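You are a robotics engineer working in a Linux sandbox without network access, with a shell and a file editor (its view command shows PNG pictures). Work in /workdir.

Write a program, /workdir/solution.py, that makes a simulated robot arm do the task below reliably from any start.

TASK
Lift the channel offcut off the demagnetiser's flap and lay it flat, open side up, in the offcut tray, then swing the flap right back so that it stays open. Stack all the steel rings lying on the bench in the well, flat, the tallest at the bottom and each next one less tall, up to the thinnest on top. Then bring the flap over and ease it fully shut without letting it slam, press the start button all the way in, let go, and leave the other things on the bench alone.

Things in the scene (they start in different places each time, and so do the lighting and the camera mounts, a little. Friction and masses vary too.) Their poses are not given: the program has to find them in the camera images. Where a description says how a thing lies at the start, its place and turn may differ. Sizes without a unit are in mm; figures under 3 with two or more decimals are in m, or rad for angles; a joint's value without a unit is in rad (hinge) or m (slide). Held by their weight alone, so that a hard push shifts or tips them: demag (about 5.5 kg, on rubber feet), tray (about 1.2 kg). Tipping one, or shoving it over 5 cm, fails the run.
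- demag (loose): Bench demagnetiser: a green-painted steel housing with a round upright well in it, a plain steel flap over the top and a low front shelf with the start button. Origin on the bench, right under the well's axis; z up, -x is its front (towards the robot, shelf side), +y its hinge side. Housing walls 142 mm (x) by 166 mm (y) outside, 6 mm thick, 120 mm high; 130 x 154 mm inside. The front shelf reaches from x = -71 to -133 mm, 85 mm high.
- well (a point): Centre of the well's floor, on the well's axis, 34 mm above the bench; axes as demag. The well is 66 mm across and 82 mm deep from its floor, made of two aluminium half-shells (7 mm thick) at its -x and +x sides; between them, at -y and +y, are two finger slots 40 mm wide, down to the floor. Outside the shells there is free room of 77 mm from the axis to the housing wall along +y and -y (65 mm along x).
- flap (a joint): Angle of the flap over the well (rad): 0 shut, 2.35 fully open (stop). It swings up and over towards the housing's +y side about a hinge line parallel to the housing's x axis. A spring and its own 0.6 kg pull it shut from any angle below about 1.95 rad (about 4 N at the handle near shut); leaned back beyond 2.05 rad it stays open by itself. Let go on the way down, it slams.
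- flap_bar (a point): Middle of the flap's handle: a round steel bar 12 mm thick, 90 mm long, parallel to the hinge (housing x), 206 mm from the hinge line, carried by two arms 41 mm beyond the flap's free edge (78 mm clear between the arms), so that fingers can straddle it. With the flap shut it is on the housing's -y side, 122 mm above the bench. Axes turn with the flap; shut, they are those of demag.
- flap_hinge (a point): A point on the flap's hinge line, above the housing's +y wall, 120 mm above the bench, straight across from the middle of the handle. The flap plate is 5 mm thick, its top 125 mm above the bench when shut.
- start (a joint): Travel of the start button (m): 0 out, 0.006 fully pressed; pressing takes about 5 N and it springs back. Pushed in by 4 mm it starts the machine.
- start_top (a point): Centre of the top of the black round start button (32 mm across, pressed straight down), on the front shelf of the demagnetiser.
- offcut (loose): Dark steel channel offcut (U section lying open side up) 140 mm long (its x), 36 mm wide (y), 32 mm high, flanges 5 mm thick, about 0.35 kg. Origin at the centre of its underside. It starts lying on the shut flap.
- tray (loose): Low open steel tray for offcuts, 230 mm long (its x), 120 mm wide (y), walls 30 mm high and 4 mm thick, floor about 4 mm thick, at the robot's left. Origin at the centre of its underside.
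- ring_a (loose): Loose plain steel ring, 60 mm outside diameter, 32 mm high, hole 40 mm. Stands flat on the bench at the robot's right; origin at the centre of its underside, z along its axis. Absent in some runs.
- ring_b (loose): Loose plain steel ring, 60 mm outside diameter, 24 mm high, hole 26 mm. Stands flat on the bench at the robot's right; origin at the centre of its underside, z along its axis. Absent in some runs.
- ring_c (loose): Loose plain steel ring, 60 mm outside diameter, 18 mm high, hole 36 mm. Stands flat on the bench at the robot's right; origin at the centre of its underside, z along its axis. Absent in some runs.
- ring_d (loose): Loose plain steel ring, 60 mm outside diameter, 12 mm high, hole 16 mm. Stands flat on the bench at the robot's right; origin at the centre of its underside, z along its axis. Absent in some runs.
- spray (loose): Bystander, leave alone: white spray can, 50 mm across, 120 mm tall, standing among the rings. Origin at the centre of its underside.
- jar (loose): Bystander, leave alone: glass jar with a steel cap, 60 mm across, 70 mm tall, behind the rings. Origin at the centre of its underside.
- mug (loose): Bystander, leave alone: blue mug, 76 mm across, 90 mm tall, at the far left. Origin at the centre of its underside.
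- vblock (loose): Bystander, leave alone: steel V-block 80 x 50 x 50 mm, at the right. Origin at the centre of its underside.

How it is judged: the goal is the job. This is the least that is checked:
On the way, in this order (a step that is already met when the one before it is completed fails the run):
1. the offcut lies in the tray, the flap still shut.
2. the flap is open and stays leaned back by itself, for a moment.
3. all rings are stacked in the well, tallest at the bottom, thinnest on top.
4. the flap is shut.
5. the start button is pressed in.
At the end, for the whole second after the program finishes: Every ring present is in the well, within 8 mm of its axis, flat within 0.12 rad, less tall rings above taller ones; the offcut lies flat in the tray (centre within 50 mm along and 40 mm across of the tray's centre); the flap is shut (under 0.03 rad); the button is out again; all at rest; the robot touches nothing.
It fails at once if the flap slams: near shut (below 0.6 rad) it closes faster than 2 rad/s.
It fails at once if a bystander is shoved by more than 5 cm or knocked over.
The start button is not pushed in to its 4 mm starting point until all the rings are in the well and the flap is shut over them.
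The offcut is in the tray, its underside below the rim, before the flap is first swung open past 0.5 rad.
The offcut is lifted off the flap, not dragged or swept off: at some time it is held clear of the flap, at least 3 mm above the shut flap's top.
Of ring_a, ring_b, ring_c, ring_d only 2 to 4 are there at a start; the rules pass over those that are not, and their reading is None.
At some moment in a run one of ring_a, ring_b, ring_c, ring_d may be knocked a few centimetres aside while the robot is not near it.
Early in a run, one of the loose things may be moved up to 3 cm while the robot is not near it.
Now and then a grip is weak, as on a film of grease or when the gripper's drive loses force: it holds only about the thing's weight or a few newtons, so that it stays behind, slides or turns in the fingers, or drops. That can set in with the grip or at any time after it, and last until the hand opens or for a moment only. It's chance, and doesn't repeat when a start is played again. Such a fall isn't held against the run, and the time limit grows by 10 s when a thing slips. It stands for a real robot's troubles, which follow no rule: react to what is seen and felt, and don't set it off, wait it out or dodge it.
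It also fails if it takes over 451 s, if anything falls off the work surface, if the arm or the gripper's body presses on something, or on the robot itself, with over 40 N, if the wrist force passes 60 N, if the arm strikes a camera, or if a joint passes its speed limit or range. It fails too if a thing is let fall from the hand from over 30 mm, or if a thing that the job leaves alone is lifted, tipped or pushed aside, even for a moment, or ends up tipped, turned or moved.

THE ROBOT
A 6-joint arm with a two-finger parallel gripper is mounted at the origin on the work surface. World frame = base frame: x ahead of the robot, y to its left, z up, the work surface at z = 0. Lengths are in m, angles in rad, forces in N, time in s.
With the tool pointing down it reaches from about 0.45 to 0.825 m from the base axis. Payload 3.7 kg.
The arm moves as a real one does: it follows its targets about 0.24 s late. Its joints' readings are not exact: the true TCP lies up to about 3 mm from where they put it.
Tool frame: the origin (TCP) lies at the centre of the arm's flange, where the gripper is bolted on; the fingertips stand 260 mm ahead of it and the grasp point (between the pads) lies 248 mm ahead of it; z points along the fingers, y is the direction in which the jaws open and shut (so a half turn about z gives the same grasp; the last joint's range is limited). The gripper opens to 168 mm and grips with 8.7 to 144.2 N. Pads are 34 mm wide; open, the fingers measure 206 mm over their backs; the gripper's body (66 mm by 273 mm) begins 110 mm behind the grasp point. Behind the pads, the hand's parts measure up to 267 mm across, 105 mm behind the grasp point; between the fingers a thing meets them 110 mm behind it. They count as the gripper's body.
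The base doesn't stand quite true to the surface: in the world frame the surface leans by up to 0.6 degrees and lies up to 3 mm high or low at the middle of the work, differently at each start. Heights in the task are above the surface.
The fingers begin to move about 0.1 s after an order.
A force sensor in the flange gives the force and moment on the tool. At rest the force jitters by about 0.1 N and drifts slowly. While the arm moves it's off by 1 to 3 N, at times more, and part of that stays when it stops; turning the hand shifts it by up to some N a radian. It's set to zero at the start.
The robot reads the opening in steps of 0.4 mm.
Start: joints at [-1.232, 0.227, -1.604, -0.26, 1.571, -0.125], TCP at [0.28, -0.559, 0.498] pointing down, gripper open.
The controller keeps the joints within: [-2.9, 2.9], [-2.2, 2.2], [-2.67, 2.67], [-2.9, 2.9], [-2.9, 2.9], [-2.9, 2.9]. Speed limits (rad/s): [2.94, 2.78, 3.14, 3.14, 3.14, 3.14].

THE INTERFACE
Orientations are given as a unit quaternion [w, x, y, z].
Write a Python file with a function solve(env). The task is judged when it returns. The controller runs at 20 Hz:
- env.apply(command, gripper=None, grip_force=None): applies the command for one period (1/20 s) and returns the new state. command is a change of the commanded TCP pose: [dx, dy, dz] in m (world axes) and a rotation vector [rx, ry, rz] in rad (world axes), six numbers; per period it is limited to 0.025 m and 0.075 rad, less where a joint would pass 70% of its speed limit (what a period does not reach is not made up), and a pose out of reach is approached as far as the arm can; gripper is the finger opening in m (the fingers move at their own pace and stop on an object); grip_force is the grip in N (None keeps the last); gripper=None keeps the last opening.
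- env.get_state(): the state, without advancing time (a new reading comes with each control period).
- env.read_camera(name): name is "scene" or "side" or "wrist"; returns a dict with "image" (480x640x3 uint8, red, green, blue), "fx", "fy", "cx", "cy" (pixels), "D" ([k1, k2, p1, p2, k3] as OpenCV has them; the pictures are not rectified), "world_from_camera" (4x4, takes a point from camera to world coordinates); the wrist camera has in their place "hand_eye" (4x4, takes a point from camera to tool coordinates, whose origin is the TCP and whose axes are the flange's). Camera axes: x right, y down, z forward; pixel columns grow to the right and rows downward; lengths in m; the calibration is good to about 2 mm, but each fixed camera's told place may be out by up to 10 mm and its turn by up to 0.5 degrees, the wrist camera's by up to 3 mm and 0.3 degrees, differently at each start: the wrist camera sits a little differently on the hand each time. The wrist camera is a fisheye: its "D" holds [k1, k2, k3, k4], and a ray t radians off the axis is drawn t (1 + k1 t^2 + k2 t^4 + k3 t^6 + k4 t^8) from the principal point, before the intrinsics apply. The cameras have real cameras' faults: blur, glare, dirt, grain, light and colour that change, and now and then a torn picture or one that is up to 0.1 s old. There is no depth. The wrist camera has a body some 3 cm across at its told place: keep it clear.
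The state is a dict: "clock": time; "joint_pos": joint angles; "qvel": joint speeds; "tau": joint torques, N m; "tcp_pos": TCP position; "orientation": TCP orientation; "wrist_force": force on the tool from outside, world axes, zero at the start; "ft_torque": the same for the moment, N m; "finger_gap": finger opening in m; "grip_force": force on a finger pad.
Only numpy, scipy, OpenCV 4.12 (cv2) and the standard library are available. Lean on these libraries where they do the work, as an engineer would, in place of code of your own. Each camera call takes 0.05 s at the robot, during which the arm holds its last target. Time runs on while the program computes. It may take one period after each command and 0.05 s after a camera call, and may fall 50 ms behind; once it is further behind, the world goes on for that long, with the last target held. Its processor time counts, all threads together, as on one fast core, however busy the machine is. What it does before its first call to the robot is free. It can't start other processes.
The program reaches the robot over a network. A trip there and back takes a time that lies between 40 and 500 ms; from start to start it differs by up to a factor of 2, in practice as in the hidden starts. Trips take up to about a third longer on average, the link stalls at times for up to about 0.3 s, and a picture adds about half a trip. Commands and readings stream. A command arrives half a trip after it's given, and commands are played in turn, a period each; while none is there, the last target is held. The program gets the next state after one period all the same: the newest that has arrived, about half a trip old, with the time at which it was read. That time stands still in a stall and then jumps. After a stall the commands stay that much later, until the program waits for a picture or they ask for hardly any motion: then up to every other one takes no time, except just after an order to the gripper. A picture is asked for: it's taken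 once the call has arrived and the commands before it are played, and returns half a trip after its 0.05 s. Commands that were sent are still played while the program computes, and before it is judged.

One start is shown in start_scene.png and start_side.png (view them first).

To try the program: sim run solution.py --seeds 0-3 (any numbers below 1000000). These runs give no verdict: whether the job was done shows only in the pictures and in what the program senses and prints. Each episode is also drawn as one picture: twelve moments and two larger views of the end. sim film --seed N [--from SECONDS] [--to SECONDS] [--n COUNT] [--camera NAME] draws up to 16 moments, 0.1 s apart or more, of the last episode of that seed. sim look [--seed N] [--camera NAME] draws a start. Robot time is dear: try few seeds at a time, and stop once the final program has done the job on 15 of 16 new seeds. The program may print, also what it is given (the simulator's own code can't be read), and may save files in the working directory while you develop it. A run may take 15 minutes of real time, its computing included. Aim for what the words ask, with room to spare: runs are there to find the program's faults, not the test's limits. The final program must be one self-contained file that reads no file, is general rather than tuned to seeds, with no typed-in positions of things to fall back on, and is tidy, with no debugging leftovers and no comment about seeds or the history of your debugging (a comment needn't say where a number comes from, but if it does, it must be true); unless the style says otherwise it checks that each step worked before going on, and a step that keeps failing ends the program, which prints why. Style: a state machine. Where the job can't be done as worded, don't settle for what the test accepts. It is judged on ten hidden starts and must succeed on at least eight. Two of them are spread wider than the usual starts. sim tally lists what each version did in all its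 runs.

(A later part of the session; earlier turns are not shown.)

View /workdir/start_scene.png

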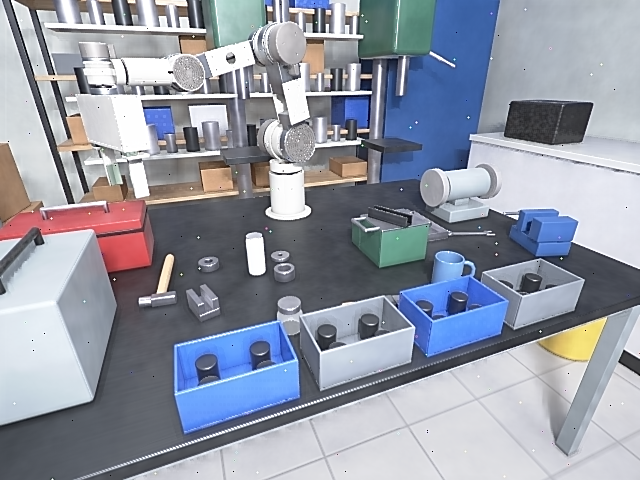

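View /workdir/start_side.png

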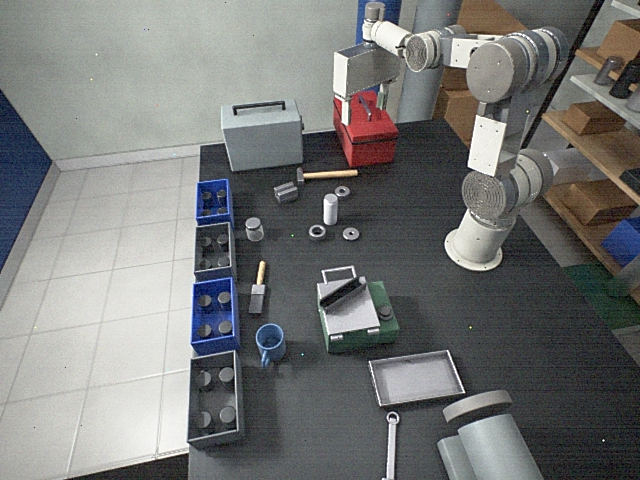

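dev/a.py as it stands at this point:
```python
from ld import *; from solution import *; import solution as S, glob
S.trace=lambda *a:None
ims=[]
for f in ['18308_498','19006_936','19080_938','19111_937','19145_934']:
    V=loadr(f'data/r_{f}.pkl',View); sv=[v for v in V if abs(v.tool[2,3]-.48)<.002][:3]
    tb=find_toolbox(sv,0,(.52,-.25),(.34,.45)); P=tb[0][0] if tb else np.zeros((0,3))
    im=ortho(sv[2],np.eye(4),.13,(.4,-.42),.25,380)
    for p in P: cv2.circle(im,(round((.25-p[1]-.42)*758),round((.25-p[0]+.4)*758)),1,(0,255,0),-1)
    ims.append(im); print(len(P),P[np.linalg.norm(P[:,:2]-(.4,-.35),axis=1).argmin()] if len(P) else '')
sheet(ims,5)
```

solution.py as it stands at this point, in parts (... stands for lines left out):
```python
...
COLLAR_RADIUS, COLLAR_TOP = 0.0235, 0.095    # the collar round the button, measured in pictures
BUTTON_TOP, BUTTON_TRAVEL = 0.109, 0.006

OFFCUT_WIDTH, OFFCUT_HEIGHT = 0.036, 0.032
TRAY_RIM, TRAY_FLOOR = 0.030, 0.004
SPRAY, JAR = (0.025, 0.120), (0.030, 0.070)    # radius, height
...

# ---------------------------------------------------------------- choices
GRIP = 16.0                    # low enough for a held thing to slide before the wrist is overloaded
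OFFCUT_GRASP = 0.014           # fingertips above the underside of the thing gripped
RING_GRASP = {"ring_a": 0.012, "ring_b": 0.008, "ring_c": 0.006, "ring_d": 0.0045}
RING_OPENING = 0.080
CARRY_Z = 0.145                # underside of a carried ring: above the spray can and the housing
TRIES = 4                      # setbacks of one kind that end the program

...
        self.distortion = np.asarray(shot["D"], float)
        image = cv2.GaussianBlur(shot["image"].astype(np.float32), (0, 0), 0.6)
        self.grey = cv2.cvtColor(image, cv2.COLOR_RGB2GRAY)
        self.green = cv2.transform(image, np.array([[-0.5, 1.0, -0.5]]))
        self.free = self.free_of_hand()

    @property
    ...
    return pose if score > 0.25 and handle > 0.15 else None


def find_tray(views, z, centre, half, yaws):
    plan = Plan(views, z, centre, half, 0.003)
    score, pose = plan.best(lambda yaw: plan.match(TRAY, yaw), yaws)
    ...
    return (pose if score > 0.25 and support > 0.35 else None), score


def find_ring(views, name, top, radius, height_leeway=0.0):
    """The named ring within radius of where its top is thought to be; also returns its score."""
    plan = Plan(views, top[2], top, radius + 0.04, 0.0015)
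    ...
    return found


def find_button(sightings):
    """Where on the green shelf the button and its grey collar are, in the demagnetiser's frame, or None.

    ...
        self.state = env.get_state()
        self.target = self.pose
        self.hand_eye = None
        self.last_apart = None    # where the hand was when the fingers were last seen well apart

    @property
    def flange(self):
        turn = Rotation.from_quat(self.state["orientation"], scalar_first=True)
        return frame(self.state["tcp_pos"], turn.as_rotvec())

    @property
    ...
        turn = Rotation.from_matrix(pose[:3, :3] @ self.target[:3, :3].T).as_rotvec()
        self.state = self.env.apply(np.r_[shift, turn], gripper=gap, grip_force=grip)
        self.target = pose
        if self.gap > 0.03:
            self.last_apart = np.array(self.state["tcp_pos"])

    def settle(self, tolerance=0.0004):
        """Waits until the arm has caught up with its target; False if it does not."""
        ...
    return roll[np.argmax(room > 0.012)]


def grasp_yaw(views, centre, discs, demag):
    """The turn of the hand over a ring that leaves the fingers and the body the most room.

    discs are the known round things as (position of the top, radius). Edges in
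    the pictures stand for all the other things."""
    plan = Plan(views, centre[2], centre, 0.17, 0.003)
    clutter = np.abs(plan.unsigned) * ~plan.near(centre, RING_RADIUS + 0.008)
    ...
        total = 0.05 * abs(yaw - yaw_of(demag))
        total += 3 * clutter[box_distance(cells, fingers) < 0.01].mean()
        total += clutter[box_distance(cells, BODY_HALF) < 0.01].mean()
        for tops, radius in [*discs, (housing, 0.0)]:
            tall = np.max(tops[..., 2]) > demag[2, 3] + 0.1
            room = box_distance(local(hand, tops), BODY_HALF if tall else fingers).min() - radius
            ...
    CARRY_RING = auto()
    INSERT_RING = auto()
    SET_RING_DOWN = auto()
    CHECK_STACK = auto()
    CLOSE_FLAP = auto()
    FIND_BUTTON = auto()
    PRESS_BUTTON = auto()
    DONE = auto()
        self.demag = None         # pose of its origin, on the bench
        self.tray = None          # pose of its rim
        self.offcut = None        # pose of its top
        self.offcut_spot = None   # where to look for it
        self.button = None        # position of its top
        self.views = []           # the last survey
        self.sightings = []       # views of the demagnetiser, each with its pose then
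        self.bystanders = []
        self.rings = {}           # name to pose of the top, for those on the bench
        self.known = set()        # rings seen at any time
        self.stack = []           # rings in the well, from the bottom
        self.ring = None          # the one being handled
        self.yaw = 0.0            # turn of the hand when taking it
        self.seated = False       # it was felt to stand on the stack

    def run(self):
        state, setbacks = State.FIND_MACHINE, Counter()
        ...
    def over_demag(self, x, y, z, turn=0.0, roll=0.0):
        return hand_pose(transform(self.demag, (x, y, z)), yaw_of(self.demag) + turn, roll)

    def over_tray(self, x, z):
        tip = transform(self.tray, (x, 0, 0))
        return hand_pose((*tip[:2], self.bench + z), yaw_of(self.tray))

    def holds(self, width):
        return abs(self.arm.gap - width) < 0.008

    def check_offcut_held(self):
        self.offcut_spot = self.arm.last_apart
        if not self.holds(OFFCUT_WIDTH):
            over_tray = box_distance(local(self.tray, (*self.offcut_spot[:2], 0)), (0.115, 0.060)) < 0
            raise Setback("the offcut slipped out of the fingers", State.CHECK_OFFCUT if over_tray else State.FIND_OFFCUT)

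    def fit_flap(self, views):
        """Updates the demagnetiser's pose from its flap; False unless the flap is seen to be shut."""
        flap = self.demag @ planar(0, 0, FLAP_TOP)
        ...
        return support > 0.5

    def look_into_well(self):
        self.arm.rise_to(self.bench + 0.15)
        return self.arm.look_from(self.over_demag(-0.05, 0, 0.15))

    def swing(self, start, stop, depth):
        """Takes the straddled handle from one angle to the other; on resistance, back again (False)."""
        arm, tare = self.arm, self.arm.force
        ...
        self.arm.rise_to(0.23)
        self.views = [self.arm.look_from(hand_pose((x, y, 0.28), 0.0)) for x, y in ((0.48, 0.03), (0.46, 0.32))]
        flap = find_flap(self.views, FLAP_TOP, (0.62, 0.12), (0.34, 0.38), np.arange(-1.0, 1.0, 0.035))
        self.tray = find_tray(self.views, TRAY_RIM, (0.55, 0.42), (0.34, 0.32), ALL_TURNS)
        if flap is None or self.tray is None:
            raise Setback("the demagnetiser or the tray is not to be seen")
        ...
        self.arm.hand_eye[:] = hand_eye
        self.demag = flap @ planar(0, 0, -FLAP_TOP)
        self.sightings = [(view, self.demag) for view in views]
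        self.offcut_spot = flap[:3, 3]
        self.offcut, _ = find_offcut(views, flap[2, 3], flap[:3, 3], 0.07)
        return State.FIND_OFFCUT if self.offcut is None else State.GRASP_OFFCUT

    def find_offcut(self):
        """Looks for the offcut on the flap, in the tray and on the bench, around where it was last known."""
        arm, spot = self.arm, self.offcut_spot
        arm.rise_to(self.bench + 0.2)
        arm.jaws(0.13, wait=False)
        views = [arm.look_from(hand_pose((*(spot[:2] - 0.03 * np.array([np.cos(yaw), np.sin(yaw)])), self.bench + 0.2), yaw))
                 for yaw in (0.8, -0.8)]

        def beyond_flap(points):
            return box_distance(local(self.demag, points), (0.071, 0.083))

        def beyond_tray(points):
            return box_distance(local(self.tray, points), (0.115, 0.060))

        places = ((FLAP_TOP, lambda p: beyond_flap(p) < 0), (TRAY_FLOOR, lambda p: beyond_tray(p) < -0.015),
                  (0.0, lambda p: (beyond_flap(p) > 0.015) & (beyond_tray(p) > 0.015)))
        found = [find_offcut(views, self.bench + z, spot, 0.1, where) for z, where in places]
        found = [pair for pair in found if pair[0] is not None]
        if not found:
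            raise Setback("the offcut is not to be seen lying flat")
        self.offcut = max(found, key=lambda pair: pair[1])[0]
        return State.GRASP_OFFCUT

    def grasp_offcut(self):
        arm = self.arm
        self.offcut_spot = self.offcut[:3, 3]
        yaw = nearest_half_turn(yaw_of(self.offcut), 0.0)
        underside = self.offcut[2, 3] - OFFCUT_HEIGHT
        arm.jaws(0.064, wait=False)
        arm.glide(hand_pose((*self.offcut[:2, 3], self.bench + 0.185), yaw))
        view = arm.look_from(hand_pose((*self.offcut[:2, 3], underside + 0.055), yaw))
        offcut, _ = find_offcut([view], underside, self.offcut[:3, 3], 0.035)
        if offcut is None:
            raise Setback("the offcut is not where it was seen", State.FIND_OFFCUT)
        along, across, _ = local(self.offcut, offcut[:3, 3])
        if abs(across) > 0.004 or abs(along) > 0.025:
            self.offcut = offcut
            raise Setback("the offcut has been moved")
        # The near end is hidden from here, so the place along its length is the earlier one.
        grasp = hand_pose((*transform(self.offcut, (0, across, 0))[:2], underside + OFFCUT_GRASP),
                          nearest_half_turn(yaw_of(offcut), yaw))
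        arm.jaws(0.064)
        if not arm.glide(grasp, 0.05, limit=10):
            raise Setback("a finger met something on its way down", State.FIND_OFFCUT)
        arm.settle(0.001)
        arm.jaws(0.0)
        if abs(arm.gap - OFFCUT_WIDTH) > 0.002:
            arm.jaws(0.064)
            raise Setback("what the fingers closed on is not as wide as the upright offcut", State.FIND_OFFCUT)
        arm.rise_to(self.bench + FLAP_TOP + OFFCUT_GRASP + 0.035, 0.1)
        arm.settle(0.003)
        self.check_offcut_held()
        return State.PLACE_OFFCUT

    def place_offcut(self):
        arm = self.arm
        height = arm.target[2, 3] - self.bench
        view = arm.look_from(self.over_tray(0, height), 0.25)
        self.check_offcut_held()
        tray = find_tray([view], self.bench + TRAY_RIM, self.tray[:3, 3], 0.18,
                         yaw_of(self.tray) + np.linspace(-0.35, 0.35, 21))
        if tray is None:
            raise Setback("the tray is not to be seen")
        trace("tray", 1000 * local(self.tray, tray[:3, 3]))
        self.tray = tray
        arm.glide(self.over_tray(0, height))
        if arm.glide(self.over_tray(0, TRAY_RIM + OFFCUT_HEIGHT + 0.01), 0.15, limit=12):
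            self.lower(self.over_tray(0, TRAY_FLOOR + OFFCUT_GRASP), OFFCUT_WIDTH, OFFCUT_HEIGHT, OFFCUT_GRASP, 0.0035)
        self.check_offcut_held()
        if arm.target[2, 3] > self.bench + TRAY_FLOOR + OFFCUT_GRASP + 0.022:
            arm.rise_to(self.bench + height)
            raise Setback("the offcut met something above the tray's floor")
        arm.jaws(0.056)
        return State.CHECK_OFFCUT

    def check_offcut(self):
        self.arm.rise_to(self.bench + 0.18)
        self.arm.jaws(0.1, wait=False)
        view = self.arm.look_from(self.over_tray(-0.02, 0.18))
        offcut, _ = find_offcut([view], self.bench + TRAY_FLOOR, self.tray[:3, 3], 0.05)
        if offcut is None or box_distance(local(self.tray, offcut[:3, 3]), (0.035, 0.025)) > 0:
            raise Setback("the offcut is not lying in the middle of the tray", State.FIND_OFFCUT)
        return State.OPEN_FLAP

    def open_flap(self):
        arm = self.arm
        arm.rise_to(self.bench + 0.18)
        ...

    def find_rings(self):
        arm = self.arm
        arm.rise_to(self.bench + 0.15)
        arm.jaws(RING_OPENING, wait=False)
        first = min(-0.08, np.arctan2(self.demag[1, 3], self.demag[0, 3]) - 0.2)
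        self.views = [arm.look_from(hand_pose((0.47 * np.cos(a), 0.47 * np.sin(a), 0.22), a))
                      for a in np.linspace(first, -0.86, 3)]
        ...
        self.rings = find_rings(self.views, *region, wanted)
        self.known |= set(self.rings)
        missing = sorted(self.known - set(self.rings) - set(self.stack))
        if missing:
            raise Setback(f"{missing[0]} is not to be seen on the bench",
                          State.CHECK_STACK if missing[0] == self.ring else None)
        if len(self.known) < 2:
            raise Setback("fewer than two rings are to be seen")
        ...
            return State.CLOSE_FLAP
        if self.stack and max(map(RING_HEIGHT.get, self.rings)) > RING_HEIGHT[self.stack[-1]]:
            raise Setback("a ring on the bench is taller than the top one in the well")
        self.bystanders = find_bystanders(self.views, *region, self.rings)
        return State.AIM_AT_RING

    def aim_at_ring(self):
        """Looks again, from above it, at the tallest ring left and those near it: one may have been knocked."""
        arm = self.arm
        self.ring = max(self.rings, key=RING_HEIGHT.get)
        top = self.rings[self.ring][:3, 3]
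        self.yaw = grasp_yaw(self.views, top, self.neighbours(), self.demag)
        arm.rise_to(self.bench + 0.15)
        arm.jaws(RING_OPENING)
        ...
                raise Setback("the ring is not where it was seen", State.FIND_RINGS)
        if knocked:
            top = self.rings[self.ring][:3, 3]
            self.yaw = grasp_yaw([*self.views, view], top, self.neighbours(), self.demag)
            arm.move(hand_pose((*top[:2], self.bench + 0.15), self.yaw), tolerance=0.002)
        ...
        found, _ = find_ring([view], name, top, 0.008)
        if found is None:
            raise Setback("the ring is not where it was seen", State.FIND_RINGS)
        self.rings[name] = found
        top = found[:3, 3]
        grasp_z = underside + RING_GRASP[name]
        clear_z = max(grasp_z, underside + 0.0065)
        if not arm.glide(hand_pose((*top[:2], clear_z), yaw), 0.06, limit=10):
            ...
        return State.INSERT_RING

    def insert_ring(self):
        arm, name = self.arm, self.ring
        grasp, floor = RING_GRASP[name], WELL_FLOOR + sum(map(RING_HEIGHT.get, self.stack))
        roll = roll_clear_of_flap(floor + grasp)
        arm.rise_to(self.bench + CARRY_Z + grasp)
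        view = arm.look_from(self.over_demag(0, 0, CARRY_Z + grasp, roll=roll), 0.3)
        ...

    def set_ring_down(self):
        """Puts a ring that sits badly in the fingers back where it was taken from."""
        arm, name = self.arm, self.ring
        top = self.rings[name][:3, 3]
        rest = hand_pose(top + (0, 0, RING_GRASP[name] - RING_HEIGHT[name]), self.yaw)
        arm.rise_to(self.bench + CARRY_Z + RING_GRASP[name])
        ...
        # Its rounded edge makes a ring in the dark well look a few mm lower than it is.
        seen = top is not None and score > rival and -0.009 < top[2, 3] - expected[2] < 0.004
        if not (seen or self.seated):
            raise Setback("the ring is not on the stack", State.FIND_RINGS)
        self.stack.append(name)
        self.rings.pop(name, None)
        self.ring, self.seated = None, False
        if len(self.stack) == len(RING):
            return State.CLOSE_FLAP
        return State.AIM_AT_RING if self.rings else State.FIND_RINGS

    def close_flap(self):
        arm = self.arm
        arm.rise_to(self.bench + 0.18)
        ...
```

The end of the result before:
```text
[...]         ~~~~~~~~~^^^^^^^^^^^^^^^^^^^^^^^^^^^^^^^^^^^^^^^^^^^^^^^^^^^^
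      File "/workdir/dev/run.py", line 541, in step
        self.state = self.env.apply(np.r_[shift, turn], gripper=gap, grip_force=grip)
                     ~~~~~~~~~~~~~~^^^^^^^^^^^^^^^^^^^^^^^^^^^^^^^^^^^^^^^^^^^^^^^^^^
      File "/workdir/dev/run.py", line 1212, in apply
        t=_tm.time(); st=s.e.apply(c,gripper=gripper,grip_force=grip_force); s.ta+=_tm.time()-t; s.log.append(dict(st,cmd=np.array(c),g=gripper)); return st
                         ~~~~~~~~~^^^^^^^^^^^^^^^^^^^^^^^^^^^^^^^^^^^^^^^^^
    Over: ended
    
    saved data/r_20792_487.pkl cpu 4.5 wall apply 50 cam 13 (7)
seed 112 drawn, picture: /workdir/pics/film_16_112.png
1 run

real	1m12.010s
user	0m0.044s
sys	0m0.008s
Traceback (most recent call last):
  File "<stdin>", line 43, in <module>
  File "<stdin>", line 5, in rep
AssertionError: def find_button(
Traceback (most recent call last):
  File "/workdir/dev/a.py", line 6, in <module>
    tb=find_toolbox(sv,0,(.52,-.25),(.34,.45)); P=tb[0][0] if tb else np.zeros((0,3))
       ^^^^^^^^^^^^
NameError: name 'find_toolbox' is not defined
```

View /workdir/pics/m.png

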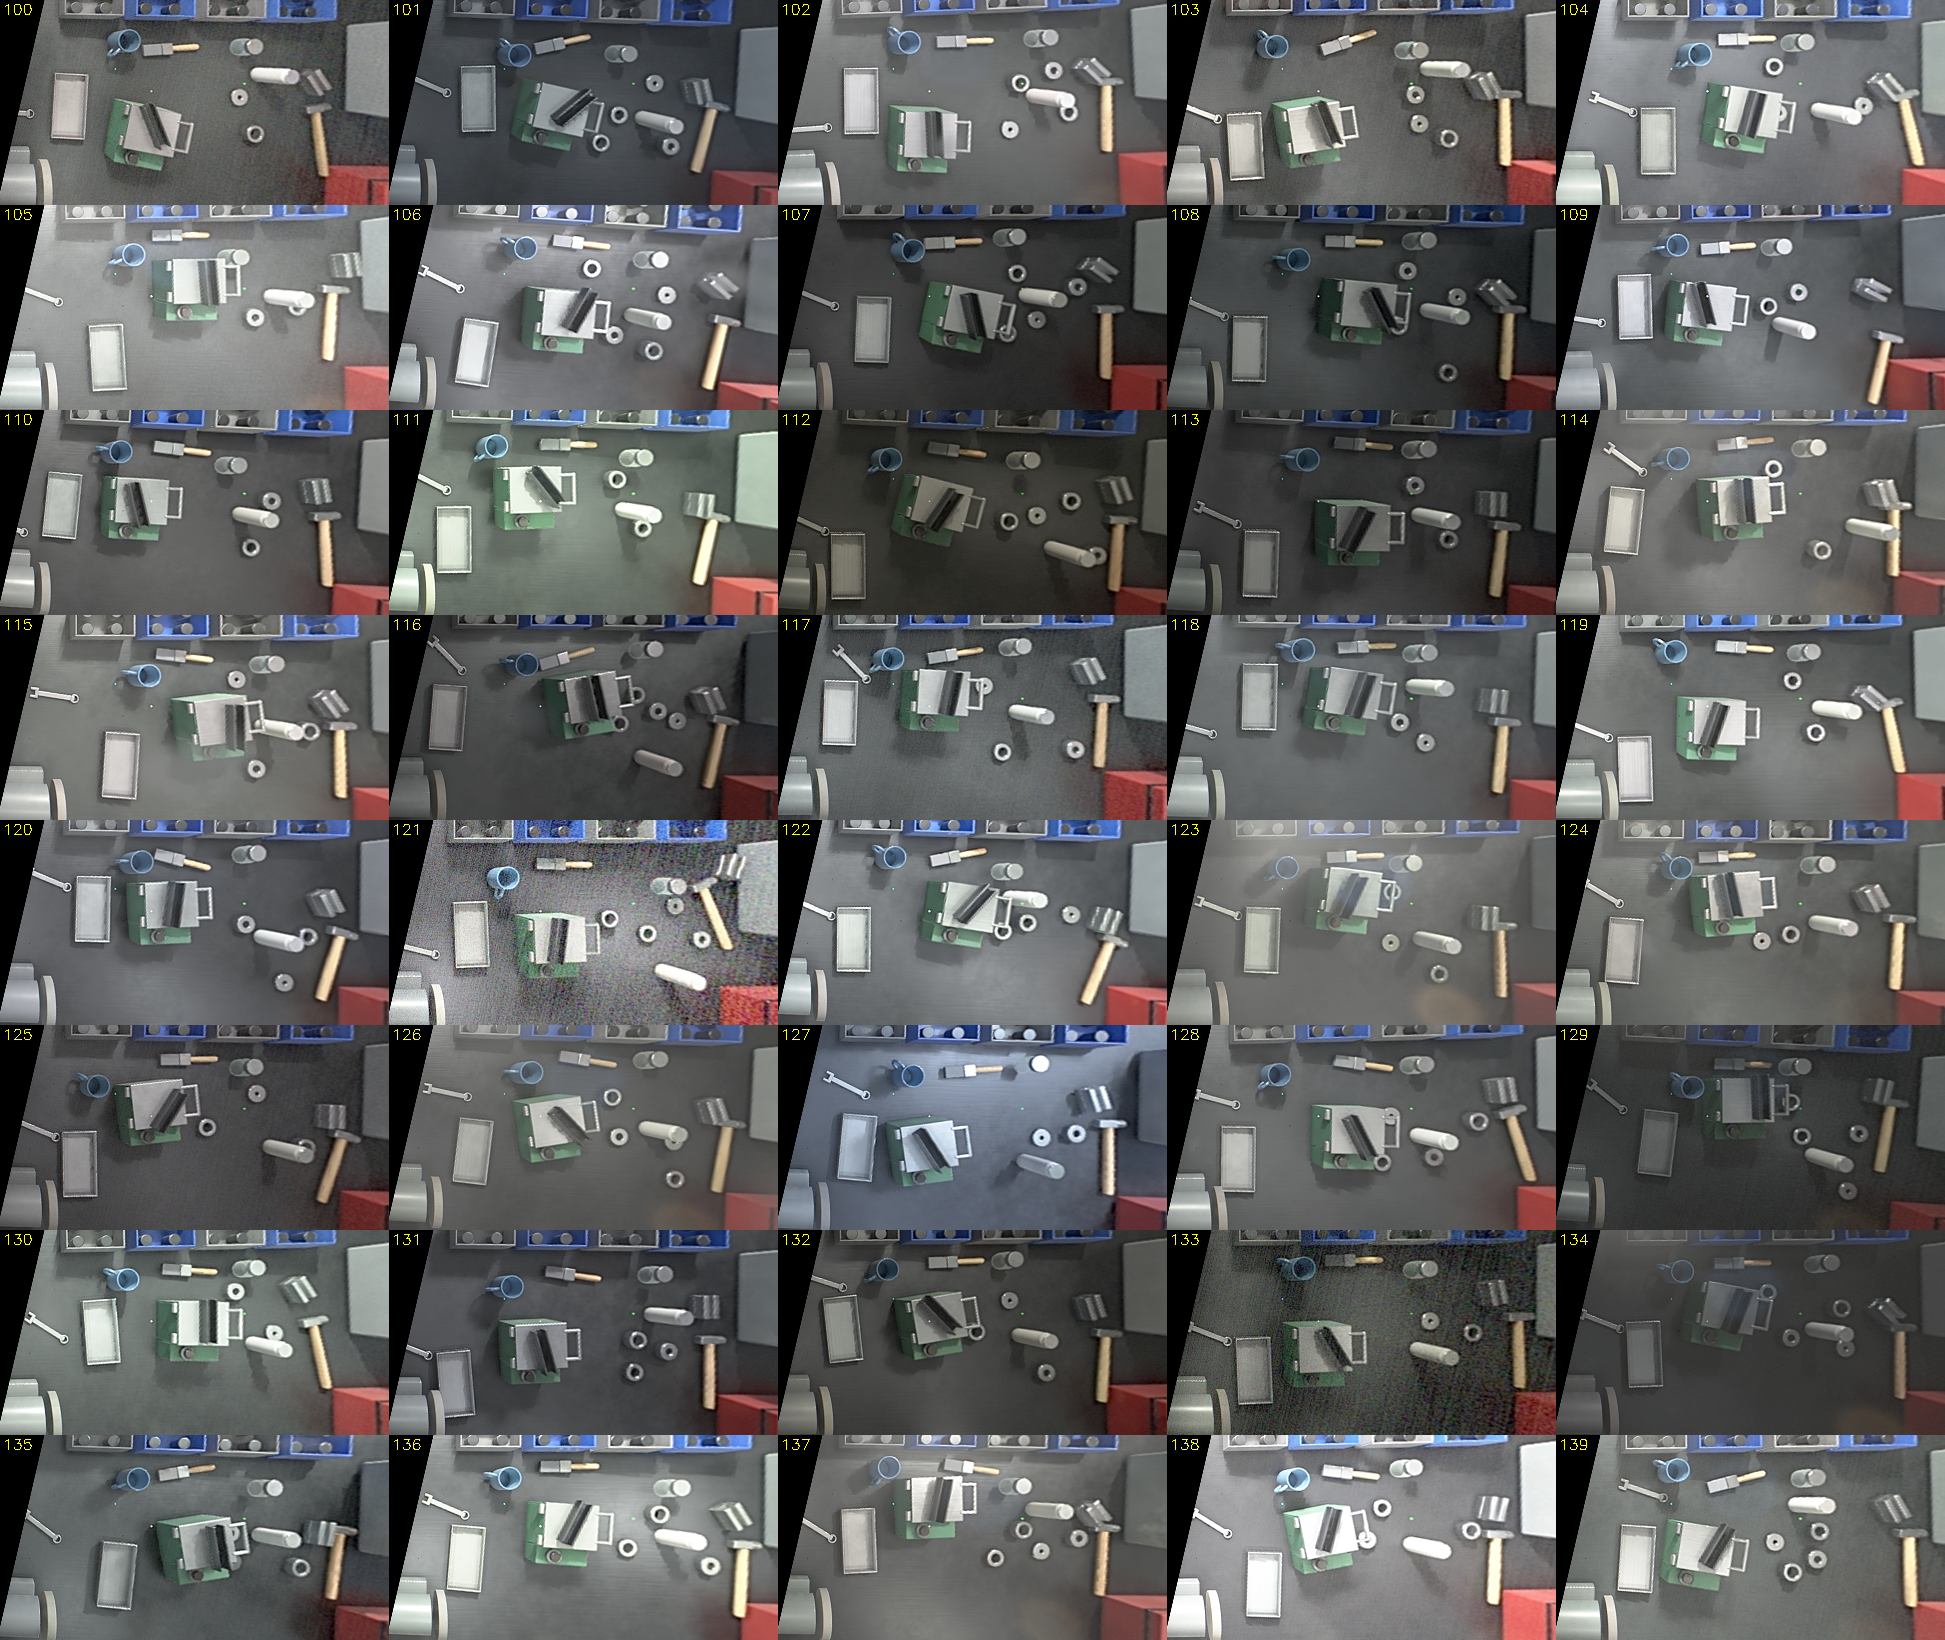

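```bash
cd /workdir; cat > dev/ed.py <<'E'
s=open('/workdir/solution.py').read()
def rep(a,b,n=1):
    global s
    assert s.count(a)==n,(s.count(a),a)
    s=s.replace(a,b)
def between(a,b,new):
    global s
    assert s.count(a)==1,(s.count(a),a)
    i=s.index(a); j=s.index(b,i); s=s[:i]+new+s[j:]
def save(): open('/workdir/solution.py','w').write(s)
E
cat > dev/e4.py <<'E'
from ed import *
rep("OFFCUT_WIDTH, OFFCUT_HEIGHT = 0.036, 0.032","OFFCUT_LENGTH, OFFCUT_HEIGHT = 0.140, 0.032")
rep("OFFCUT_GRASP = 0.014 ","OFFCUT_GRASP = 0.009 ")
rep('"ring_a": 0.012, "ring_b": 0.008','"ring_a": 0.010, "ring_b": 0.008')
rep("RING_OPENING = 0.080\n","OFFCUT_OPENING, RING_OPENING = 0.166, 0.080\n")
rep('''        self.green = cv2.transform(image, np.array([[-0.5, 1.0, -0.5]]))
''','''        red, green, blue = cv2.split(image)
        self.green = green - (red + blue) / 2
        self.redness = (red - np.maximum(green, blue)) / (red + 20)
''')
between("def find_tray(","def find_ring(views",'''def find_tray(views, z, centre, radius, yaws):
    plan = Plan(views, z, centre, radius + 0.13, 0.003)
    score, pose = plan.best(lambda yaw: plan.match(TRAY, yaw), yaws, plan.near(centre, radius))
    pose, support = fit_outline(views, TRAY, pose, (0.004, 0.004, 0, 0, 0, 0.03))
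    trace("tray match", score, support)
    return pose if score > 0.15 and support > 0.3 else None


def find_offcut(views, z, centre, radius):
    """The offcut lying on a bright surface at height z."""
    top, floor = (Plan(views, z + height, centre, radius + 0.08) for height in (OFFCUT_HEIGHT, 0.005))

    def score_at(yaw):
        return (0.35 * top.match(OFFCUT_SIDES, yaw) + 0.2 * floor.match(OFFCUT_ENDS, yaw)
                + 0.4 * np.minimum(floor.dark_channel(yaw), 1.5))

    score, pose = top.best(score_at, ALL_TURNS, top.near(centre, radius))
    pose, support = fit_outline(views, OFFCUT, pose, (0.004, 0.004, 0, 0, 0, 0.05))
    trace("offcut", score, support, pose[:3, 3], yaw_of(pose))
    return pose if score > 0.45 and support > 0.4 else None


''')
rep('''def find_button(sightings''','''def find_toolbox(views, bench, centre, half):
    """Points that the red toolbox may fill at the height of the gripper's body, as (points, radius)."""
    plan = Plan([], bench + 0.13, centre, half, 0.008)
    red, seen = np.ones_like(plan.cover, bool), np.zeros_like(plan.cover, bool)
    for view in views:
        uv = view.project(plan.points)
        visible = view.sample(view.free, uv) > 0
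        red &= ~visible | (view.sample(view.redness, uv) > 0.35)
        seen |= visible
    solid = cv2.morphologyEx((red & seen).astype(np.uint8), cv2.MORPH_OPEN, np.ones((3, 3), np.uint8)) > 0
    return [(plan.points[solid], 0.01)] if solid.any() else []


def find_button(sightings''')
rep('''def grasp_yaw(views, centre, discs, demag):''','''def grasp_yaw(views, centre, obstacles, demag):''')
rep('''    discs are the known round things as (position of the top, radius). Edges in
    the pictures stand for all the other things."""''','''    obstacles are the known things as (points of the top, radius round them).
    Edges in the pictures stand for all the other things."""''')
rep("in [*discs, (housing, 0.0)]","in [*obstacles, (housing, 0.0)]")
rep("top, self.neighbours(), self.demag)","top, self.neighbours() + self.toolbox, self.demag)",2)
rep("        self.bystanders = []\n","        self.bystanders = []      # (position of the top, radius)\n        self.toolbox = []\n")
rep("        self.bystanders = find_bystanders(self.views, *region, self.rings)\n","        self.bystanders = find_bystanders(self.views, *region, self.rings)\n        self.toolbox = find_toolbox(self.views, *region)\n")
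between("        self.last_apart = None ","\n    @property\n    def flange","")
rep('''        if self.gap > 0.03:
            self.last_apart = np.array(self.state["tcp_pos"])
''','')
rep("        self.offcut_spot = None   # where to look for it\n","")
rep("        self.offcut_spot = flap[:3, 3]\n","")
rep("        self.offcut, _ = find_offcut(views, flap[2, 3], flap[:3, 3], 0.07)","        self.offcut = find_offcut(views, flap[2, 3], flap[:3, 3], 0.07)")
rep("find_tray(self.views, TRAY_RIM, (0.55, 0.42), (0.34, 0.32), ALL_TURNS)","find_tray(self.views, TRAY_RIM, (0.5, 0.38), 0.25, ALL_TURNS)")
between("    def over_tray(","    def holds(",'''    def over_tray(self, z):
        """The hand with its body along the tray, where it needs no room beside it, and the camera to the right."""
        return hand_pose((*self.tray[:2, 3], self.bench + z), yaw_of(self.tray) - np.pi / 2)

''')
between("    def check_offcut_held(","    def fit_flap(","")
between("    def find_offcut(self):","    def open_flap(",'''    def find_offcut(self):
        arm = self.arm
        arm.rise_to(self.bench + 0.2)
        arm.jaws(OFFCUT_OPENING, wait=False)
        view = arm.look_from(self.over_demag(0, 0.06, 0.2, -np.pi / 2))
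        self.fit_flap([view])
        self.offcut = find_offcut([view], self.bench + FLAP_TOP, self.demag[:3, 3], 0.08)
        if self.offcut is None:
            raise Setback("the offcut is not lying on the flap", State.CHECK_OFFCUT)
        return State.GRASP_OFFCUT

    def grasp_offcut(self):
        """Takes the offcut by its ends."""
        arm, flap = self.arm, self.bench + FLAP_TOP

        def across(offcut, z):
            return hand_pose((*offcut[:2, 3], z), nearest_half_turn(yaw_of(offcut) + np.pi / 2, -0.8))

        arm.jaws(OFFCUT_OPENING, wait=False)
        view = arm.look_from(across(self.offcut, flap + 0.055) @ frame((-0.07, 0, 0)))
        offcut = find_offcut([view], flap, self.offcut[:3, 3], 0.04)
        if offcut is None:
            raise Setback("the offcut is not where it was seen", State.FIND_OFFCUT)
        arm.move(across(offcut, flap + 0.045), tolerance=0.002)
        if not arm.glide(across(offcut, flap + OFFCUT_GRASP), 0.05, limit=10):
            raise Setback("a finger met something on its way down", State.FIND_OFFCUT)
        arm.settle()
        arm.jaws(0.0)
        if not self.holds(OFFCUT_LENGTH):
            arm.jaws(OFFCUT_OPENING)
            raise Setback("the fingers did not close on the offcut", State.FIND_OFFCUT)
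        arm.move(shifted(arm.target, (0, 0, OFFCUT_HEIGHT)), 0.06, 0.001)
        if not self.holds(OFFCUT_LENGTH):
            raise Setback("the offcut slipped out of the fingers", State.FIND_OFFCUT)
        return State.PLACE_OFFCUT

    def place_offcut(self):
        arm = self.arm
        above_rim = TRAY_RIM + OFFCUT_GRASP + 0.02

        def check_held():
            if not self.holds(OFFCUT_LENGTH):
                raise Setback("the offcut slipped out of the fingers", State.CHECK_OFFCUT)

        arm.glide(self.over_tray(arm.target[2, 3] - self.bench), 0.3)
        check_held()
        arm.glide(self.over_tray(above_rim), 0.15, limit=15)
        arm.settle()
        check_held()
        tray = find_tray([arm.look()], self.bench + TRAY_RIM, self.tray[:3, 3], 0.042,
                         yaw_of(self.tray) + np.linspace(-0.28, 0.28, 17))
        if tray is None:
            view = arm.look_from(self.over_tray(above_rim + 0.08))
            tray = find_tray([view], self.bench + TRAY_RIM, self.tray[:3, 3], 0.05, ALL_TURNS)
        if tray is None:
            raise Setback("the tray is not to be seen")
        trace("tray", 1000 * local(self.tray, tray[:3, 3]))
        self.tray = tray
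        arm.glide(self.over_tray(above_rim), 0.15)
        rest = self.over_tray(TRAY_FLOOR + OFFCUT_GRASP)
        self.lower(rest, OFFCUT_LENGTH, OFFCUT_HEIGHT, OFFCUT_GRASP, 0.0035)
        check_held()
        if arm.target[2, 3] > rest[2, 3] + 0.02:
            arm.rise_to(self.bench + above_rim)
            raise Setback("the offcut met something above the tray's floor")
        arm.jaws(OFFCUT_LENGTH + 0.012)
        return State.CHECK_OFFCUT

    def check_offcut(self):
        arm = self.arm
        arm.rise_to(self.bench + 0.23)
        arm.jaws(0.12, wait=False)
        view = arm.look_from(hand_pose((*self.tray[:2, 3], self.bench + 0.23), yaw_of(self.tray)))
        offcut = find_offcut([view], self.bench + TRAY_FLOOR, self.tray[:3, 3], 0.055)
        if offcut is None or box_distance(local(self.tray, offcut[:3, 3]), (0.045, 0.036)) > 0:
            raise Setback("the offcut is not lying flat in the tray", State.FIND_OFFCUT)
        return State.OPEN_FLAP

''')
rep("    CHECK_STACK = auto()\n","    CHECK_STACK = auto()\n    TAKE_RING_OUT = auto()\n")
rep('''            raise Setback("the ring is not on the stack", State.FIND_RINGS)
''','''            raise Setback("the ring is not lying flat on the stack",
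                          State.TAKE_RING_OUT if self.not_on_bench else State.FIND_RINGS)
''')
rep("        self.ring, self.seated = None, False\n","        self.ring = self.home = None\n        self.seated = self.not_on_bench = False\n")
rep("        self.seated = False       # it was felt to stand on the stack\n","        self.home = None          # where its top was when it was taken\n        self.seated = False       # it was felt to stand on the stack\n        self.not_on_bench = False    # it is lost, and the bench has been searched for it\n")
rep('''        if missing:
''','''        self.not_on_bench = self.ring in missing and self.home is not None
        if missing:
''')
rep("State.CHECK_STACK if missing[0] == self.ring else None","State.CHECK_STACK if self.not_on_bench else None")
rep("        self.rings[name] = found\n        top = found[:3, 3]\n","        self.rings[name] = found\n        top = self.home = found[:3, 3]\n")
rep('''        arm, name = self.arm, self.ring
        top = self.rings[name][:3, 3]
        rest = hand_pose(''','''        arm, name, top = self.arm, self.ring, self.home
        rest = hand_pose(''')
rep('''        arm.rise_to(self.bench + 0.15)
        return State.AIM_AT_RING
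''','''        arm.rise_to(self.bench + 0.15)
        self.rings[name] = planar(*top)
        return State.AIM_AT_RING
''')
rep('''    def close_flap(self):''','''    def take_ring_out(self):
        """Grips a ring that lies askew in the well through the finger slots, and lifts it out."""
        arm, name = self.arm, self.ring
        z = WELL_FLOOR + sum(map(RING_HEIGHT.get, self.stack)) + RING_GRASP[name]
        roll = roll_clear_of_flap(z)
        self.not_on_bench = False
        arm.jaws(0.084)
        arm.move(self.over_demag(0, 0, RIM_Z + 0.015, roll=roll))
        if not arm.glide(self.over_demag(0, 0, z + RING_RADIUS * np.sin(roll), roll=roll), 0.015, limit=6):
            raise Setback("a finger met something in the slots", State.CHECK_STACK)
        arm.settle()
        arm.jaws(0.0)
        if not self.holds(2 * RING_RADIUS):
            arm.jaws(0.072)
            raise Setback("no ring is between the fingers", State.FIND_RINGS)
        arm.move(self.over_demag(0, 0, CARRY_Z + 0.02, roll=roll), 0.05, 0.002)
        if not self.holds(2 * RING_RADIUS):
            raise Setback("the ring slipped out of the fingers", State.CHECK_STACK)
        return State.SET_RING_DOWN

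    def close_flap(self):''')
save()
E
python3 dev/e4.py && python3 dev/a.py && (python3 -m pyflakes solution.py; grep -n "OFFCUT_WIDTH\|last_apart\|offcut_spot" solution.py; true)
```

View /workdir/pics/m.png

```text
0 
422 [ 0.324 -0.508  0.13 ]
423 [ 0.324 -0.508  0.13 ]
417 [ 0.324 -0.508  0.13 ]
307 [ 0.316 -0.564  0.13 ]
```

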